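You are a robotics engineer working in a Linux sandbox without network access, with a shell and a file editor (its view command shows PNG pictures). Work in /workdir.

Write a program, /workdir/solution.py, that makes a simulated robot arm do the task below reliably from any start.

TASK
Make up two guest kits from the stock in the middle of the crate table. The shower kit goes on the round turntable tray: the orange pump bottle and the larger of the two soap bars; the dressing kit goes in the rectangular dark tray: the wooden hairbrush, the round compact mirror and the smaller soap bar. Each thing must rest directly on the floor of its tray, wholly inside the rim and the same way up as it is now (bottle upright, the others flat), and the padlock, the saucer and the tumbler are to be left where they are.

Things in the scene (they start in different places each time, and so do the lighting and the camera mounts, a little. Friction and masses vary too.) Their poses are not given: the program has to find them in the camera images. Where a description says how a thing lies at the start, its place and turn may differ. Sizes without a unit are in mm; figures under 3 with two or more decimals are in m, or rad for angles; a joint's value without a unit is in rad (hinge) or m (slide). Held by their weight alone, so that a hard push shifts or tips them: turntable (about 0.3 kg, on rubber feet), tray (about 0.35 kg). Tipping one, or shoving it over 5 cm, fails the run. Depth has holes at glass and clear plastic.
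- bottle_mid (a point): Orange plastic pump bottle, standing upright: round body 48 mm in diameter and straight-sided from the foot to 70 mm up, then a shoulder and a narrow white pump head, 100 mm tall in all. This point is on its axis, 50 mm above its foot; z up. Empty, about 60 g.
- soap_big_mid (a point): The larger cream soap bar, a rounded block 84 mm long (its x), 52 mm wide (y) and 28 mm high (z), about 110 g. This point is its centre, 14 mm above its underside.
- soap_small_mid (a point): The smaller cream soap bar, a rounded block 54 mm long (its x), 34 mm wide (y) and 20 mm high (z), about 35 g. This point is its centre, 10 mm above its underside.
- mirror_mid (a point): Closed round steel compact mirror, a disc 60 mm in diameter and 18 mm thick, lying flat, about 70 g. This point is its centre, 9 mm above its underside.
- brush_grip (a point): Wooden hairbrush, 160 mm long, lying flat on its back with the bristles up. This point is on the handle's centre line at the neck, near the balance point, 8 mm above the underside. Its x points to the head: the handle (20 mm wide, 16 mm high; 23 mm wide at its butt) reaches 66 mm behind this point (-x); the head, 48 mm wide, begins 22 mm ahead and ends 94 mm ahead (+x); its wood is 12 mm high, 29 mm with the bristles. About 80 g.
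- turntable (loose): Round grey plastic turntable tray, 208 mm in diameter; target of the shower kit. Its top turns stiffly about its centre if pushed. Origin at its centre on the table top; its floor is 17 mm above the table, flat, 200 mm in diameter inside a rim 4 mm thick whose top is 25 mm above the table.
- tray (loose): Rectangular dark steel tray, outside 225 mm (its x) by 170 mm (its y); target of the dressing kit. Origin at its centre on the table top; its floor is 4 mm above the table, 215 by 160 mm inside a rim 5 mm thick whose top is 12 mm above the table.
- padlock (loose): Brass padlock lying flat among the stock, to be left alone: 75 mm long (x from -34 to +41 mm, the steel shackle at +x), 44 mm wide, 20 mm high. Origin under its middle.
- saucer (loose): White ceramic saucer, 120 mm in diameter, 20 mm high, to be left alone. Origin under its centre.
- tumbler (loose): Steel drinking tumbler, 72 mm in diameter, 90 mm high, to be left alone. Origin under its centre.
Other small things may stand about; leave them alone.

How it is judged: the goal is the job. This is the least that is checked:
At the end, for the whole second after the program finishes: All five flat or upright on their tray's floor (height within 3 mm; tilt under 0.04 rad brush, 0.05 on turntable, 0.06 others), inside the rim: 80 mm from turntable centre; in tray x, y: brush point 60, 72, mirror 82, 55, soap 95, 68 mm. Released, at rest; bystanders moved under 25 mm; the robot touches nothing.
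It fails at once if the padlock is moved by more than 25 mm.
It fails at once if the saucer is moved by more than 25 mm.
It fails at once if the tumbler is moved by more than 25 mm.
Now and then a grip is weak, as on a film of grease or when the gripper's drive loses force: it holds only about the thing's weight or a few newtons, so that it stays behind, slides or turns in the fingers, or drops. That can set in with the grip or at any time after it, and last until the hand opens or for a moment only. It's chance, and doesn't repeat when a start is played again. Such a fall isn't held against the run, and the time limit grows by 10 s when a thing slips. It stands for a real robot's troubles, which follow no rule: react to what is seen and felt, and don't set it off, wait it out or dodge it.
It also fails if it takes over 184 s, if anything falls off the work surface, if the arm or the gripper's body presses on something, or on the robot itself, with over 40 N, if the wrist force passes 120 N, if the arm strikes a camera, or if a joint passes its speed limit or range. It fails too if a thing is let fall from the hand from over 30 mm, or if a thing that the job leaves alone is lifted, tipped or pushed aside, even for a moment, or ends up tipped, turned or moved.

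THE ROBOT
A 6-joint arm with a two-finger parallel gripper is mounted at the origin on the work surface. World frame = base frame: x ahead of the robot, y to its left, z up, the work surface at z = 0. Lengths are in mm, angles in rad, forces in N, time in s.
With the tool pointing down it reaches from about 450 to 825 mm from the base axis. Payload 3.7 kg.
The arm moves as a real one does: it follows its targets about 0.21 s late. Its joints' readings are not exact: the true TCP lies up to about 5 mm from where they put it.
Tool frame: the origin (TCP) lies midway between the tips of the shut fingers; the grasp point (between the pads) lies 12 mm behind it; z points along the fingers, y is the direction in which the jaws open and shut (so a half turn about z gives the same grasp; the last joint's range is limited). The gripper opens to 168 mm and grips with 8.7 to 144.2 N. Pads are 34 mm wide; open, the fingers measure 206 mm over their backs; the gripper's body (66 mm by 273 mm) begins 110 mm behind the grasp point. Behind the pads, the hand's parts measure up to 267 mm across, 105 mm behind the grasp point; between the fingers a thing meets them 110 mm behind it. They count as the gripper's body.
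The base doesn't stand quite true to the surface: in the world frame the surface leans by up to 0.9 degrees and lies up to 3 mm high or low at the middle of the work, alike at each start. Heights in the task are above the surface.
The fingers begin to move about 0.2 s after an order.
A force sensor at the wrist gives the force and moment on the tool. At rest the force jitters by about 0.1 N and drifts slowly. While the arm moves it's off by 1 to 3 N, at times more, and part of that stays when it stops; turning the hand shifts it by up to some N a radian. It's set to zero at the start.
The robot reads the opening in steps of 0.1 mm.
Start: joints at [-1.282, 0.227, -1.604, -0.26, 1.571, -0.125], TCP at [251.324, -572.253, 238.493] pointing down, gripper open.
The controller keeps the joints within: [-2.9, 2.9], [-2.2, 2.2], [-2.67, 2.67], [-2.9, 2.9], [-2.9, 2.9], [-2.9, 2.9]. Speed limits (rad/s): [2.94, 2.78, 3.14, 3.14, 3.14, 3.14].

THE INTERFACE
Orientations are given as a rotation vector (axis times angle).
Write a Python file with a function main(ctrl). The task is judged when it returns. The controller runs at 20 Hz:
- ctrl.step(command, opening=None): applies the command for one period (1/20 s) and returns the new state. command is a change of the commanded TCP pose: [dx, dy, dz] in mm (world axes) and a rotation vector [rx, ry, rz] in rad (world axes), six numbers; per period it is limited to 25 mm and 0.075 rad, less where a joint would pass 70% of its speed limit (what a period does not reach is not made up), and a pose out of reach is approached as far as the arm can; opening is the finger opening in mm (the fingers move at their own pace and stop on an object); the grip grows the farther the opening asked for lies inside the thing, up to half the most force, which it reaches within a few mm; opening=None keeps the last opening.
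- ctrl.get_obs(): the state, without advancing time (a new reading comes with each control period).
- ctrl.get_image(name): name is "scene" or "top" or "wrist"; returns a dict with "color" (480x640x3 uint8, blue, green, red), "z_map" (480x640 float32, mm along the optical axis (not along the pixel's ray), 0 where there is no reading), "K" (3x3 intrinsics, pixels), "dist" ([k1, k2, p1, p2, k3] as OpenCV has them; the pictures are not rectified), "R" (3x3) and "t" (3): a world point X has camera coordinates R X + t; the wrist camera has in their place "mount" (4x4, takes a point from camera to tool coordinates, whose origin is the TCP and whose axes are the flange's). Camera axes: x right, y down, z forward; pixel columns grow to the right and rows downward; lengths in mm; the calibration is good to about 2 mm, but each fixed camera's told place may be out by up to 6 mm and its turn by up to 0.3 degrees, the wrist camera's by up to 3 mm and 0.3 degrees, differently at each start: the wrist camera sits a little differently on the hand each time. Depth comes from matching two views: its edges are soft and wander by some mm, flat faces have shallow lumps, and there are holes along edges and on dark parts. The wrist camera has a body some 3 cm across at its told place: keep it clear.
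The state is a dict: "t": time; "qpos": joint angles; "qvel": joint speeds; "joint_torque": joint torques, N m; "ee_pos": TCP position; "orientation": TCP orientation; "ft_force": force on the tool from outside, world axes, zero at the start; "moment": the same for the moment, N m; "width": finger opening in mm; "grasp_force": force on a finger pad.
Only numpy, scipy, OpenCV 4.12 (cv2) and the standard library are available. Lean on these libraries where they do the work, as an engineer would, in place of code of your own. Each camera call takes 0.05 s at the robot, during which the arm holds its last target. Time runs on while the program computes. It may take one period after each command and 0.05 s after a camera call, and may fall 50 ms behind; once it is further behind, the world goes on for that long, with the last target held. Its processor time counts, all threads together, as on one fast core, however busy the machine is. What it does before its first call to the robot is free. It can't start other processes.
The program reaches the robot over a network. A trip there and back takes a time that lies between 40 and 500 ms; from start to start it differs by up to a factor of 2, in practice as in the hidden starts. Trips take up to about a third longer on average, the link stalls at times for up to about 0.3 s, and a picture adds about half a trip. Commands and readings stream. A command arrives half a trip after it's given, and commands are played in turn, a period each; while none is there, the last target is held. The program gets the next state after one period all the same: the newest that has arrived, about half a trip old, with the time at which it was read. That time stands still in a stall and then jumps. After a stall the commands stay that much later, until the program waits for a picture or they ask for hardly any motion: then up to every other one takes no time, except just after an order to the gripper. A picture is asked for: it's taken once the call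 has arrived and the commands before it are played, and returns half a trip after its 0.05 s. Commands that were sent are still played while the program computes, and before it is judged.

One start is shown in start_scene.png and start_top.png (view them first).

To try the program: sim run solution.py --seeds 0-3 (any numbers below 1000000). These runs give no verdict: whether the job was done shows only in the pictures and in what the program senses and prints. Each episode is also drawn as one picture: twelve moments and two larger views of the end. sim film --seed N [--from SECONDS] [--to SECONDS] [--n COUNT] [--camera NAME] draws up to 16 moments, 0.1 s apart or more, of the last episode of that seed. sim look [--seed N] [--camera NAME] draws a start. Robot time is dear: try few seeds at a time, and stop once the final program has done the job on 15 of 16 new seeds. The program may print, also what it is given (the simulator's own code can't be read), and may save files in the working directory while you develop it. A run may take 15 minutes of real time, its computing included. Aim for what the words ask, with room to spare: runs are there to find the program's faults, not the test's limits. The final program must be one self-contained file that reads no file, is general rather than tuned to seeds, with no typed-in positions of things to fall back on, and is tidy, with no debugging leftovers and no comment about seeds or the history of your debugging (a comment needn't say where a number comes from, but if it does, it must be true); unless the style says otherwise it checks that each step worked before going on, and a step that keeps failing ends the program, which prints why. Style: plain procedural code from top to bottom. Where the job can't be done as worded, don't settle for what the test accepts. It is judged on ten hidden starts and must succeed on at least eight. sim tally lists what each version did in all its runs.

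View /workdir/start_scene.png

View /workdir/start_top.png

```bash
cd /workdir; ls -la; sim --help; nproc; python3 -c "import cv2,scipy,sys;print(cv2.__version__,scipy.__version__,sys.version)"
```

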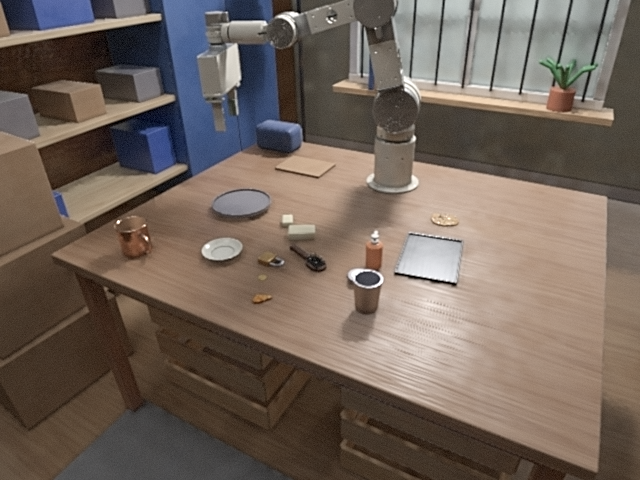

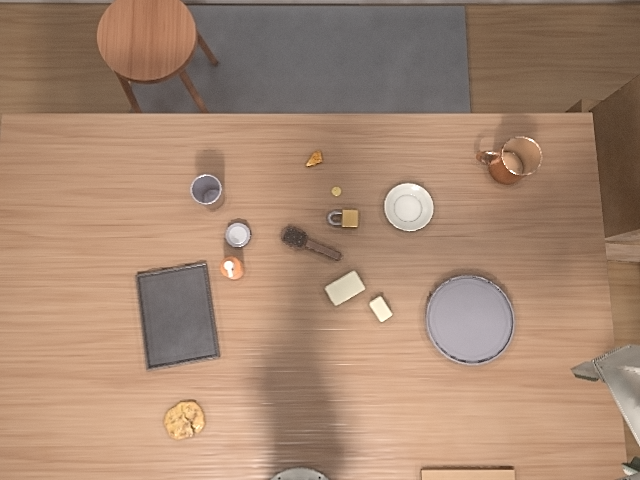

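```text
total 820
drwxr-xr-x  3 agent agent   4096 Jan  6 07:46 .
drwxr-xr-x 23 root  root    4096 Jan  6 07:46 ..
drwxr-xr-x  2 agent agent   4096 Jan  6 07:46 pics
-rw-r--r--  1 agent agent 450281 Jan  1  1970 start_scene.png
-rw-r--r--  1 agent agent 375513 Jan  1  1970 start_top.png
usage: sim [-h] {run,look,film,tally} ...

positional arguments:
  {run,look,film,tally}

options:
  -h, --help            show this help message and exit
4
4.12.0 1.16.1 3.13.15 (main, Aug  5 2026, 12:25:43) [GCC 15.3.0]
```

```bash
cd /workdir; sim run --help; sim look --help; sim film --help; sim tally; for s in 1 2 3 4 5 6; do sim look --seed $s --camera top; done; ls pics
```

```text
usage: sim run [-h] [--seeds SEEDS] [--film] program

positional arguments:
  program

options:
  -h, --help     show this help message and exit
  --seeds SEEDS
  --film
usage: sim look [-h] [--seed SEED] [--camera CAMERA]

options:
  -h, --help       show this help message and exit
  --seed SEED
  --camera CAMERA
usage: sim film [-h] [--seed SEED] [--from START] [--to STOP] [--n N]
                [--camera CAMERA]

options:
  -h, --help       show this help message and exit
  --seed SEED
  --from START
  --to STOP
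  --n N
  --camera CAMERA
no runs yet
picture: /workdir/pics/look_1.png
picture: /workdir/pics/look_2.png
picture: /workdir/pics/look_3.png
picture: /workdir/pics/look_4.png
picture: /workdir/pics/look_5.png
picture: /workdir/pics/look_6.png
look_1.png
look_2.png
look_3.png
look_4.png
look_5.png
look_6.png
```

```bash
cd /workdir; python3 -c "
import cv2,numpy as np
im=[cv2.imread(f'pics/look_{i}.png') for i in range(1,7)]
print(im[0].shape)
cv2.imwrite('pics/m.png',np.vstack([np.hstack(im[:3]),np.hstack(im[3:])]))"
```

View /workdir/pics/m.png

```text
(480, 640, 3)
```

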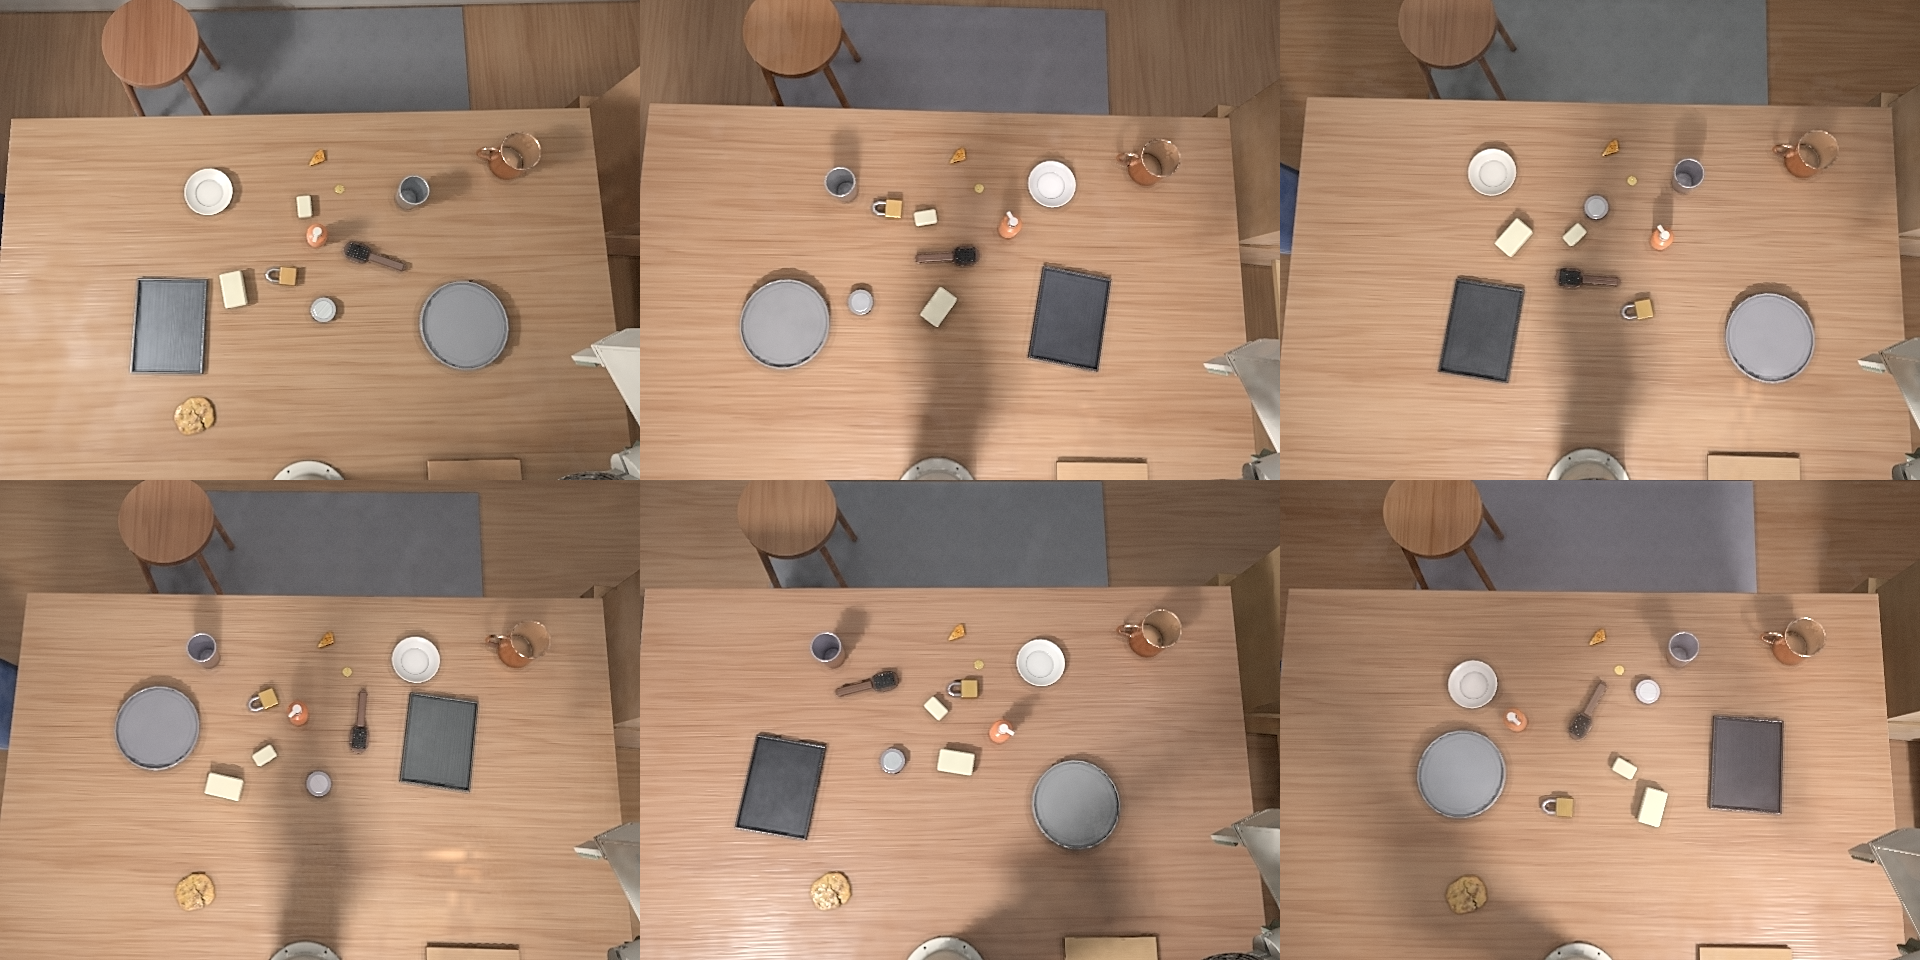

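```bash
cd /workdir; mkdir -p data; cat > cap0.py <<'E'
import numpy as np, pickle, time
def main(ctrl):
    o=ctrl.get_obs(); print(o)
    d={}
    for n in ("top","scene","wrist"):
        d[n]=ctrl.get_image(n); print(n,{k:v for k,v in d[n].items() if k not in("color","z_map")}, ctrl.get_obs()['t'])
    d['obs']=o
    pickle.dump(d,open('data/c0.pkl','wb'))
    for i in range(30):
        o=ctrl.step([0,0,5 if i<10 else 0,0,0,0],60); print(o['t'],o['ee_pos'],o['width'],o['ft_force'],o['grasp_force'])
    for i in range(30):
        o=ctrl.step([0,0,0,0,0,0],0); print(o['t'],o['ee_pos'],o['width'],o['ft_force'],o['grasp_force'])
E
sim run cap0.py --seeds 0
```

```text
seed 0: ran (4.81 s)
  peaks (forces smoothed over 0.04 s; joint_speed as a share of its limit): {'wrist_N': 1.56, 'joint_speed': 0.09}
  printed:
    {'t': 0.0, 'qpos': array([-1.28210083,  0.22723607, -1.60495157, -0.25953277,  1.57080349,
           -0.12510669]), 'qvel': array([ 1.76073284e-03, -1.00437378e-03, -3.37014880e-03, -8.11300056e-04,
           -2.69435490e-03, -7.99895273e-06]), 'joint_torque': array([-1.04685239e-01, -4.51851144e+01,  3.34934539e+01, -8.74677629e+00,
           -2.58196340e-02,  4.45276229e-03]), 'ee_pos': array([ 251.18485722, -571.78252265,  237.58183411]), 'orientation': array([-2.62939749e+00,  1.71705574e+00,  2.21795110e-03]), 'ft_force': array([0., 0., 0.]), 'moment': array([-4.58963862e-05, -6.45776816e-04,  3.90637112e-04]), 'grasp_force': 0.0, 'width': 168.046}
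    top {'K': array([[493.71159993,   0.        , 309.2072435 ],
           [  0.        , 493.71159993, 239.43289613],
           [  0.        ,   0.        ,   1.        ]]), 'dist': array([0.01161143, 0.        , 0.        , 0.        , 0.        ]), 'R': array([[-0.0073398 , -0.99995142,  0.00657956],
           [-0.98704043,  0.00618994, -0.16035237],
           [ 0.16030385, -0.00767124, -0.98703791]]), 't': array([ -15.57044756,  607.14704175, 1107.23866869])} 0.125
    scene {'K': array([[456.56472743,   0.        , 321.12678046],
           [  0.        , 456.56472743, 241.41928636],
           [  0.        ,   0.        ,   1.        ]]), 'dist': array([-0.05699,  0.     ,  0.     ,  0.     ,  0.     ]), 'R': array([[-0.49376004,  0.86959741,  0.00117061],
           [ 0.46796262,  0.26684473, -0.84249918],
           [-0.73294748, -0.41544462, -0.53869635]]), 't': array([ 293.58134231, -227.79744331, 1767.71115535])} 0.275
    wrist {'K': array([[334.62481262,   0.        , 324.12099729],
           [  0.        , 334.62481262, 244.18656589],
           [  0.        ,   0.        ,   1.        ]]), 'dist': array([-0.00688497,  0.        ,  0.        ,  0.        ,  0.        ]), 'mount': array([[ 3.14989588e-04, -9.68379599e-01, -2.49481167e-01,
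             8.45053996e+01],
           [ 9.99999454e-01,  5.53633212e-04, -8.86390320e-04,
             1.92923411e+01],
           [ 9.96483363e-04, -2.49480751e-01,  9.68379245e-01,
            -2.20178321e+02],
           [ 0.00000000e+00,  0.00000000e+00,  0.00000000e+00,
             1.00000000e+00]])} 0.4333
    0.4833 [ 251.18582912 -571.77968332  237.57850674] 168.046 [ 0.00508254 -0.08854352 -0.08481764] 0.0
    0.5333 [ 251.18308158 -571.77970036  237.57722114] 168.046 [-0.07064888  0.11394259  0.0396635 ] 0.0
    0.5833 [ 251.18652021 -571.77830901  237.57821542] 168.046 [-0.05287744  0.03777136 -0.06406341] 0.0
    0.6333 [ 251.11577903 -571.54417359  237.6617951 ] 168.046 [-0.10612598  0.13581479 -1.17735978] 0.0
    0.6833 [ 250.99633408 -571.15889044  238.77925278] 168.046 [-0.71882671  0.38692622 -1.65292652] 0.0
    0.7333 [ 251.00621085 -571.17302606  241.63860057] 166.878 [-0.57024297 -0.1831541  -1.68225464] 0.0
    0.7833 [ 251.12086516 -571.5554658   245.97646533] 161.768 [-0.84772279  0.10605402 -0.72545822] 0.0
    0.8333 [ 251.25069447 -572.00609959  251.10854633] 154.76000000000002 [-0.84699216 -0.44652929 -0.13603517] 0.0
    0.8833 [ 251.353433   -572.34361954  256.46182037] 147.314 [-0.55994583 -0.4484357  -0.38938403] 0.0
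    0.9333 [ 251.40605586 -572.51887422  261.71876348] 139.576 [-0.12565686 -0.25378549 -0.76227349] 0.0
    0.9833 [ 251.42155249 -572.58053003  266.79799958] 131.83800000000002 [-0.49405653 -0.37350481 -0.58831576] 0.0
    1.0333 [ 251.42039942 -572.57493916  271.71975084] 124.10000000000001 [0.17695493 0.48755374 0.50494343] 0.0
    1.0833 [ 251.42285327 -572.57121089  276.5449998 ] 116.362 [-0.20279424  0.78071205  0.39050873] 0.0
    1.1333 [ 251.48255725 -572.77499343  281.00613991] 108.47800000000001 [0.31284474 0.41407676 0.77192743] 0.0
    1.1833 [ 251.54141248 -572.97597975  284.34747261] 100.74 [ 0.19608747 -0.31515597  1.33775707] 0.0
    1.2333 [ 251.51963675 -572.90727339  286.26318576] 92.856 [ 0.06435049 -0.01448356  0.78866298] 0.0
    1.2833 [ 251.44264569 -572.63778438  287.08215908] 85.118 [-0.19949225 -0.02222     0.60492581] 0.0
    1.3333 [ 251.35572175 -572.34911307  287.32128331] 77.234 [-0.31288429  0.08698571 -0.075521  ] 0.0
    1.3833 [ 251.29901343 -572.15881583  287.44826364] 69.49600000000001 [-0.06095672  0.19680123 -0.11429039] 0.0
    1.4333 [ 251.27389435 -572.08589772  287.59121425] 63.364000000000004 [-0.04232402 -0.05607822 -0.09634022] 0.0
    1.4833 [ 251.2731046  -572.08201874  287.74267022] 61.174 [-0.08026391  0.11544097  0.037746  ] 0.0
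    1.5333 [ 251.28159215 -572.09897272  287.87015164] 60.443999999999996 [-0.11603918  0.1645133  -0.04011723] 0.0
    1.5833 [ 251.28933079 -572.12361137  287.97135613] 60.151999999999994 [-0.0002071   0.19507003  0.04814597] 0.0
    1.6333 [ 251.2921766  -572.14098189  288.04170253] 60.006 [-0.04594944  0.0347272   0.07378694] 0.0
    1.6833 [ 251.30076279 -572.15794914  288.09126164] 60.006 [-0.06981421  0.20075899 -0.10828314] 0.0
    1.7333 [ 251.30109766 -572.17428925  288.13192882] 60.006 [-0.01669551  0.11677488 -0.17238727] 0.0
    1.7833 [ 251.30410416 -572.18441927  288.17133628] 60.006 [-0.28042324  0.1564268  -0.24783917] 0.0
    1.8333 [ 251.30759294 -572.19465331  288.24016387] 60.006 [ 0.01243134  0.08484715 -0.18607568] 0.0
    1.8833 [ 251.31319195 -572.21070691  288.32248024] 60.006 [ 0.1232937   0.0831714  -0.12858336] 0.0
    1.9333 [ 251.31858681 -572.22370412  288.3922119 ] 60.006 [ 0.16085123  0.14400016 -0.06073731] 0.0
    1.9833 [ 251.31945165 -572.23586876  288.43642563] 60.006 [ 0.07957939  0.06535577 -0.13730258] 0.0
    2.0333 [ 251.32116349 -572.24099108  288.46210614] 60.006 [ 0.14957929  0.20069252 -0.10451898] 0.0
    2.0833 [ 251.32649194 -572.24294178  288.47185374] 60.006 [ 0.02063667  0.0736831  -0.09336003] 0.0
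    2.1333 [ 251.32156661 -572.24584154  288.47142539] 60.006 [ 0.08782168  0.15914921 -0.17145846] 0.0
    2.1833 [ 251.32480475 -572.24792229  288.47704935] 60.006 [-0.01204874  0.24907946 -0.14091633] 0.0
    2.2333 [ 251.32422348 -572.24871631  288.48135667] 58.838 [ 0.03702397  0.19759547 -0.26178122] 0.0
    2.2833 [ 251.32285976 -572.25175913  288.4795318 ] 53.727999999999994 [ 0.01354082  0.04115553 -0.20907525] 0.0
    2.3333 [ 251.32505986 -572.25250196  288.48254089] 46.866 [ 0.13147304  0.27003161 -0.23342054] 0.0
    2.3833 [ 251.32801112 -572.25017735  288.48471216] 39.273999999999994 [ 0.06930891  0.14166052 -0.28322512] 0.0
    2.4333 [ 251.32645497 -572.25185064  288.48910705] 31.682000000000002 [ 0.00851902  0.08356868 -0.23274292] 0.0
    2.4833 [ 251.32583471 -572.25544083  288.48676275] 23.798 [ 0.00823456  0.11744321 -0.21312743] 0.0
    2.5333 [ 251.32659606 -572.25247698  288.48682463] 16.060000000000002 [-0.06555985  0.15072855 -0.16150431] 0.0
    2.5833 [ 251.32705655 -572.25358982  288.48862635] 8.322 [ 0.15166983  0.16403132 -0.28670184] 0.0
    2.6333 [ 251.32691924 -572.25498612  288.48956401] 2.92 [-0.02925781  0.25067957 -0.13539843] 0.0
    2.6833 [ 251.32876531 -572.25476407  288.49255298] 1.0219999999999998 [ 0.03289016  0.10905292 -0.20905871] 0.0
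    2.7333 [ 251.32281571 -572.25624626  288.48894155] 0.438 [ 0.02055299  0.1927978  -0.23299732] 0.0
    2.7833 [ 251.32875665 -572.25561235  288.49252005] 0.438 [ 0.18933972  0.15356727 -0.3243758 ] 0.0
    2.8333 [ 251.32656129 -572.25576574  288.49108701] 0.438 [ 0.1229711   0.12537834 -0.17908572] 0.0
    2.8833 [ 251.32618422 -572.25529588  288.49145651] 0.438 [ 0.05099005  0.1518416  -0.2032024 ] 0.0
    2.9333 [ 251.32817653 -572.25431112  288.48991258] 0.438 [ 0.10298981  0.14736527 -0.24087015] 0.0
    2.9833 [ 251.32562555 -572.25459904  288.48841791] 0.438 [ 0.08897286  0.17360577 -0.17654823] 0.0
    3.0333 [ 251.32933421 -572.25511132  288.49464041] 0.438 [ 0.06737704  0.08361268 -0.29972196] 0.0
    3.0833 [ 251.32804051 -572.25396791  288.48920242] 0.438 [ 0.0810359   0.10727756 -0.25527758] 0.0
    3.1333 [ 251.33027702 -572.25554877  288.49247654] 0.438 [ 0.00784819  0.22260329 -0.30109507] 0.0
    3.1833 [ 251.32686314 -572.25453409  288.49026804] 0.438 [ 0.05813755  0.13531356 -0.28097788] 0.0
    3.2333 [ 251.32551731 -572.25350841  288.48881006] 0.438 [ 0.02292214  0.13223772 -0.36272733] 0.0
    3.2833 [ 251.32541634 -572.25557208  288.49129649] 0.438 [-0.02849587  0.16319411 -0.17506828] 0.0
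    3.3333 [ 251.32425728 -572.25518481  288.48871934] 0.438 [ 0.06708475  0.19912011 -0.22814479] 0.0
    3.3833 [ 251.32496426 -572.25352046  288.48845004] 0.438 [ 0.03653379  0.17915843 -0.28358336] 0.0
    3.4333 [ 251.32431547 -572.25393325  288.48847859] 0.438 [ 0.07912466  0.19065145 -0.22295714] 0.0
seed 0 drawn, picture: /workdir/pics/film_1_0.png
1 run
```

```bash
cd /workdir; cat > cap1.py <<'E'
import numpy as np, pickle, time, os
from scipy.spatial.transform import Rotation as Rot
def main(ctrl):
    o=ctrl.get_obs()
    p=np.array([251.324,-572.253,238.493]); R=Rot.from_rotvec(o['orientation'])
    d={}
    d['top']=[ctrl.get_image('top') for _ in range(2)]; d['scene']=ctrl.get_image('scene')
    d['w']=[]
    for (x,y,z,yaw,op) in [(540,-330,200,0,168),(580,0,200,0,168),(540,330,200,0,168),(600,100,130,0,100),(600,-100,130,0,60),(600,-100,130,1.57,0)]:
        R1=Rot.from_euler('z',yaw)*Rot.from_euler('x',np.pi); p1=np.array([x,y,z],float)
        rv=(R1*R.inv()).as_rotvec(); n=int(max(np.linalg.norm(p1-p)/12,np.linalg.norm(rv)/0.04,8))
        s=np.linspace(0,1,n+1); s=3*s**2-2*s**3
        for ds in np.diff(s): o=ctrl.step(np.r_[(p1-p)*ds,rv*ds],op)
        p,R=p1,R1
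        for i in range(20):
            o=ctrl.step(np.zeros(6))
            if i%4==3: print(round(o['t'],2),(o['ee_pos']-p).round(2),o['ft_force'].round(1))
        im=ctrl.get_image('wrist'); o=ctrl.get_obs(); print('img',o['t'],o['qpos'].round(2)); d['w'].append((im,o))
    pickle.dump(d,open('data/c1_%d.pkl'%(abs(int(d['scene']['t'][0]*1000))),'wb'))
E
sim run cap1.py --seeds 0-2; ls data
```

```text
seed 0: ran (16.77 s)
  peaks (forces smoothed over 0.04 s; joint_speed as a share of its limit): {'wrist_N': 2.95, 'joint_speed': 0.38}
  printed:
    2.18 [-5.13 -2.86  0.3 ] [-0.6  0.8 -0.5]
    2.38 [-1.4  -1.22  0.39] [-1.4 -0.6 -0.3]
    2.58 [-0.66 -0.91  0.43] [-1.3 -0.5 -0.1]
    2.78 [-0.23 -0.28  0.09] [-1.  -0.5 -0.4]
    2.98 [-0.07 -0.08  0.03] [-1.2 -0.5 -0. ]
    img 3.15 [-0.67  0.28 -1.66 -0.37  1.57 -0.67]
    4.7 [-0.97 -5.57  0.81] [-1.4  0.9  0.3]
    4.9 [-0.14 -1.6   0.16] [-1.2 -0.5 -0.1]
    5.1 [-0.   -1.15  0.13] [-1.5 -0.5 -0.3]
    5.3 [ 0.   -0.37  0.05] [-1.2 -0.5 -0.1]
    5.5 [ 0.   -0.09  0.01] [-1.4 -0.6 -0.1]
    img 5.6667 [-0.13  0.13 -1.84 -0.41  1.57 -0.13]
    7.22 [-0.33 -6.47 -0.67] [-1.8  1.9 -0.3]
    7.42 [ 0.36 -1.92  0.31] [-1.5 -0.4  0.1]
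    7.62 [ 0.53 -1.12  0.49] [-1.2 -0.5 -0.1]
    7.82 [ 0.16 -0.39  0.09] [-1.1 -0.2 -0.2]
    8.02 [ 0.05 -0.12  0.04] [-1.2 -0.5  0. ]
    img 8.1833 [ 0.43  0.28 -1.66 -0.37  1.57  0.43]
    9.38 [-2.23  7.2   2.75] [-0.9 -3.  -0.4]
    9.58 [-0.28  1.82  0.95] [-1.1 -0.5 -0. ]
    9.78 [-0.05  1.38  0.65] [-1.3 -0.5 -0. ]
    9.98 [-0.03  0.44  0.16] [-1.5 -0.5  0. ]
    10.18 [0.   0.11 0.06] [-1.3 -0.4  0. ]
    img 10.3583 [ 0.04  0.32 -1.86 -0.6   1.57  0.04]
    11.36 [-0.36  9.73 -0.2 ] [-1.7 -3.9  0. ]
    11.56 [-0.12  2.2  -0.15] [-1.4 -0.5  0.1]
    11.76 [0.2  1.68 0.15] [-1.2 -0.4  0.1]
    11.96 [0.07 0.62 0.02] [-0.9 -0.5 -0.1]
    12.16 [0.03 0.18 0.  ] [-1.2 -0.3 -0.1]
    img 12.3167 [-0.29  0.32 -1.86 -0.6   1.57 -0.29]
    14.47 [-0.1  -0.34 -0.  ] [-0.8 -2.2  0.2]
    14.67 [-0.04 -0.13 -0.  ] [-1.  -2.2  0. ]
    14.87 [-0.02 -0.05 -0.  ] [-1.  -2.1 -0.2]
    15.07 [-0.01 -0.02 -0.  ] [-1.  -2.1 -0.1]
    15.27 [-0.   -0.01 -0.  ] [-0.9 -2.2 -0. ]
    img 15.4333 [-0.29  0.32 -1.85 -0.6   1.57 -1.86]
seed 1: ran (16.6 s)
  peaks (forces smoothed over 0.04 s; joint_speed as a share of its limit): {'wrist_N': 2.96, 'joint_speed': 0.38}
  printed:
    2.15 [-4.75 -2.58  0.24] [ 1.5  2.7 -0.5]
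    2.35 [-1.36 -1.23  0.42] [0.3 1.  0.1]
    2.56 [-0.61 -0.84  0.4 ] [ 0.2  1.2 -0.2]
    2.76 [-0.21 -0.26  0.08] [0.2 1.  0.1]
    2.96 [-0.06 -0.07  0.03] [ 0.1  1.  -0. ]
    img 3.1083 [-0.67  0.28 -1.66 -0.37  1.57 -0.67]
    4.66 [-0.79 -4.53  0.76] [ 1.1  2.3 -0.1]
    4.85 [-0.14 -1.61  0.14] [0.5 1.  0.1]
    5.06 [-0.   -1.07  0.13] [0.2 0.9 0.2]
    5.26 [ 0.   -0.33  0.04] [0.3 1.2 0.1]
    5.46 [ 0.   -0.08  0.01] [0.4 1.  0.1]
    img 5.5917 [-0.13  0.13 -1.84 -0.41  1.57 -0.13]
    7.15 [-0.42 -5.42 -0.69] [-0.2  3.5 -0. ]
    7.35 [ 0.45 -1.87  0.41] [0.  0.7 0.3]
    7.55 [ 0.49 -1.04  0.45] [0.1 0.7 0.1]
    7.74 [ 0.15 -0.37  0.09] [0.3 0.8 0.3]
    7.95 [ 0.05 -0.11  0.04] [0.4 0.8 0.1]
    img 8.0833 [ 0.43  0.28 -1.66 -0.37  1.57  0.43]
    9.29 [-1.91  5.87  2.28] [ 1.2 -0.6 -0.7]
    9.49 [-0.22  1.85  0.97] [ 0.3  1.1 -0.1]
    9.68 [-0.05  1.33  0.62] [0.5 0.9 0.1]
    9.89 [-0.03  0.39  0.14] [0.3 0.8 0.1]
    10.08 [0.01 0.1  0.06] [0.4 0.9 0.1]
    img 10.225 [ 0.04  0.32 -1.86 -0.6   1.57  0.04]
    11.22 [-0.4   8.79 -0.23] [ 0.1 -1.2  0.1]
    11.43 [-0.09  2.2  -0.12] [ 0.6  1.2 -0.1]
    11.63 [0.2  1.58 0.15] [0.3 0.9 0.1]
    11.82 [0.07 0.58 0.02] [ 0.4  0.9 -0.1]
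    12.03 [0.02 0.17 0.  ] [0.5 0.8 0. ]
    img 12.175 [-0.29  0.32 -1.86 -0.6   1.57 -0.29]
    14.33 [-0.09 -0.3  -0.  ] [-0.8  1.4  0.2]
    14.53 [-0.04 -0.12 -0.  ] [-0.9  1.7 -0.1]
    14.72 [-0.02 -0.05 -0.  ] [-0.7  1.6 -0. ]
    14.93 [-0.   -0.02 -0.  ] [-0.7  1.7  0. ]
    15.12 [-0.   -0.01 -0.  ] [-0.7  1.6  0. ]
    img 15.275 [-0.29  0.32 -1.85 -0.6   1.57 -1.86]
seed 2: ran (16.88 s)
  peaks (forces smoothed over 0.04 s; joint_speed as a share of its limit): {'wrist_N': 2.96, 'joint_speed': 0.38}
  printed:
    2.23 [-5.47 -3.21  0.42] [ 1.1  1.9 -0.5]
    2.42 [-1.42 -1.18  0.32] [-0.   0.5  0.2]
    2.62 [-0.69 -0.95  0.46] [-0.1  0.3 -0. ]
    2.83 [-0.24 -0.29  0.09] [-0.1  0.1 -0.1]
    3.02 [-0.07 -0.08  0.03] [ 0.   0.2 -0.2]
    img 3.1917 [-0.67  0.28 -1.66 -0.37  1.57 -0.67]
    4.75 [-0.97 -5.82  0.81] [0.5 2.1 0.2]
    4.95 [-0.14 -1.61  0.13] [-0.   0.2 -0.1]
    5.14 [-0.   -1.17  0.13] [-0.1  0.   0.1]
    5.35 [ 0.   -0.37  0.04] [-0.1  0.3  0.1]
    5.54 [ 0.   -0.1   0.01] [-0.3  0.2  0.1]
    img 5.7333 [-0.13  0.13 -1.84 -0.41  1.57 -0.13]
    7.28 [-0.23 -7.7  -0.62] [-0.3  1.4  0.9]
    7.48 [ 0.3  -1.93  0.25] [0.1 0.3 0. ]
    7.68 [ 0.55 -1.16  0.51] [-0.  -0.1  0. ]
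    7.88 [ 0.17 -0.41  0.1 ] [-0.2  0.  -0.1]
    8.07 [ 0.05 -0.13  0.04] [-0.1  0.2  0.2]
    img 8.2583 [ 0.43  0.28 -1.66 -0.37  1.57  0.43]
    9.47 [-2.23  7.21  2.75] [ 1.  -1.9 -0.8]
    9.67 [-0.27  1.8   0.96] [0.1 0.4 0.2]
    9.87 [-0.05  1.37  0.65] [-0.1  0.4  0. ]
    10.06 [-0.03  0.46  0.17] [-0.   0.2  0.2]
    10.27 [0.01 0.11 0.06] [ 0.   0.1 -0.1]
    img 10.4417 [ 0.04  0.32 -1.86 -0.6   1.57  0.04]
    11.45 [-0.36  9.74 -0.2 ] [ 0.1 -2.5  0.5]
    11.64 [-0.16  2.21 -0.18] [-0.1  0.3 -0.2]
    11.85 [0.21 1.68 0.15] [0.2 0.2 0.2]
    12.04 [0.07 0.65 0.02] [0.  0.2 0. ]
    12.25 [0.03 0.18 0.01] [ 0.2  0.3 -0. ]
    img 12.425 [-0.29  0.32 -1.86 -0.6   1.57 -0.29]
    14.57 [-0.1  -0.36  0.  ] [-0.7  0.6  0.3]
    14.77 [-0.04 -0.14 -0.  ] [-0.4  0.4 -0. ]
    14.97 [-0.02 -0.06 -0.  ] [-0.5  0.2 -0. ]
    15.17 [-0.01 -0.03 -0.  ] [-0.5  0.5 -0.1]
    15.38 [-0.   -0.01 -0.  ] [-0.5  0.5 -0.1]
    img 15.5417 [-0.29  0.32 -1.85 -0.6   1.57 -1.86]
seed 0 drawn, picture: /workdir/pics/film_4_0.png
seed 1 drawn, picture: /workdir/pics/film_4_1.png
seed 2 drawn, picture: /workdir/pics/film_4_2.png
3 run
c0.pkl
c1_275602.pkl
c1_293581.pkl
c1_314069.pkl
```

```bash
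cd /workdir; cat > viz.py <<'E'
import numpy as np,cv2,pickle,glob
from scipy.spatial.transform import Rotation as Rot
def cloud(im,o=None):
    u,v=np.meshgrid(np.arange(640.),np.arange(480.))
    n=cv2.undistortPoints(np.stack([u,v],-1).reshape(-1,1,2),im['K'],im['dist']).reshape(480,640,2)
    z=im['z_map'][...,None]; P=np.concatenate([n*z,z],-1)
    if o is None: return (P-im['t'])@im['R']
    M=im['mount']; R=Rot.from_rotvec(o['orientation']).as_matrix()
    return (P@M[:3,:3].T+M[:3,3])@R.T+o['ee_pos']
def hv(P,z):
    ok=z>0; m=ok&(abs(P[...,2])<15)
    for i in range(4):
        A=np.c_[P[m][:,:2],np.ones(m.sum())]; c=np.linalg.lstsq(A,P[m][:,2],rcond=None)[0]
        h=P[...,2]-P[...,:2]@c[:2]-c[2]; m=ok&(abs(h)<4)
    print(c.round(4),(c@[600,0,1]).round(2),h[m].std().round(2))
    im=cv2.applyColorMap(np.clip((h+5)*255/40,0,255).astype(np.uint8),cv2.COLORMAP_TURBO); im[~ok]=0
    return im
if __name__=='__main__':
  for k,f in enumerate(sorted(glob.glob('data/c1_*'))):
    d=pickle.load(open(f,'rb'))
    L=[(d['top'][0],None)]+d['w'][:5]
    t=[np.vstack([im['color'],hv(cloud(im,o),im['z_map'])]) for im,o in L]
    cv2.imwrite(f'pics/v{k}a.png',np.hstack(t[:3]));cv2.imwrite(f'pics/v{k}b.png',np.hstack(t[3:]))
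    print(d['w'][0][0]['mount'].round(3), d['w'][0][0]['K'][0])
E
python3 viz.py
```

View /workdir/pics/v1a.png

View /workdir/pics/v1b.png

View /workdir/pics/film_4_0.png

```text
[ 3.8000e-03  4.0000e-04 -5.2232e+00] -2.93 1.98
[ 9.0000e-03 -3.2000e-03  3.3138e+00] 8.69 0.87
[ 7.6000e-03 -2.0000e-04  3.3573e+00] 7.93 0.99
[4.1000e-03 1.2000e-03 3.8007e+00] 6.26 1.15
[7.8000e-03 1.0000e-04 2.4472e+00] 7.14 0.86
[ 8.7000e-03 -1.4000e-03  2.7532e+00] 7.95 0.81
[[ 0.00000e+00 -9.68000e-01 -2.49000e-01  8.45050e+01]
 [ 1.00000e+00  1.00000e-03 -1.00000e-03  1.92930e+01]
 [ 1.00000e-03 -2.49000e-01  9.68000e-01 -2.20175e+02]
 [ 0.00000e+00  0.00000e+00  0.00000e+00  1.00000e+00]] [334.62481262   0.         324.12099729]
[ 0.0051 -0.0037  0.8278] 3.89 1.95
[6.4000e-03 2.0000e-04 5.4247e+00] 9.25 1.17
[8.1000e-03 2.0000e-03 2.2352e+00] 7.08 0.98
[ 0.0072  0.0043 -0.0962] 4.22 0.88
[0.0079 0.0028 1.5646] 6.3 0.87
[8.6000e-03 1.5000e-03 2.5495e+00] 7.68 0.85
[[ 0.00000e+00 -9.68000e-01 -2.49000e-01  8.45050e+01]
 [ 1.00000e+00  1.00000e-03 -1.00000e-03  1.92920e+01]
 [ 1.00000e-03 -2.49000e-01  9.68000e-01 -2.20178e+02]
 [ 0.00000e+00  0.00000e+00  0.00000e+00  1.00000e+00]] [334.62481262   0.         324.12099729]
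[ 0.0087 -0.0044  0.9596] 6.17 1.98
[ 0.0074 -0.0064  1.5311] 5.97 1.19
[ 0.0086 -0.005   0.8258] 5.98 1.05
[ 0.0081 -0.0022  0.3509] 5.23 0.87
[ 0.0094 -0.0036 -0.0285] 5.64 0.82
[ 0.0095 -0.0053  0.16  ] 5.83 0.92
[[ 0.00000e+00 -9.68000e-01 -2.49000e-01  8.45090e+01]
 [ 1.00000e+00  1.00000e-03 -1.00000e-03  1.92950e+01]
 [ 1.00000e-03 -2.49000e-01  9.68000e-01 -2.20172e+02]
 [ 0.00000e+00  0.00000e+00  0.00000e+00  1.00000e+00]] [334.62481262   0.         324.12099729]
```

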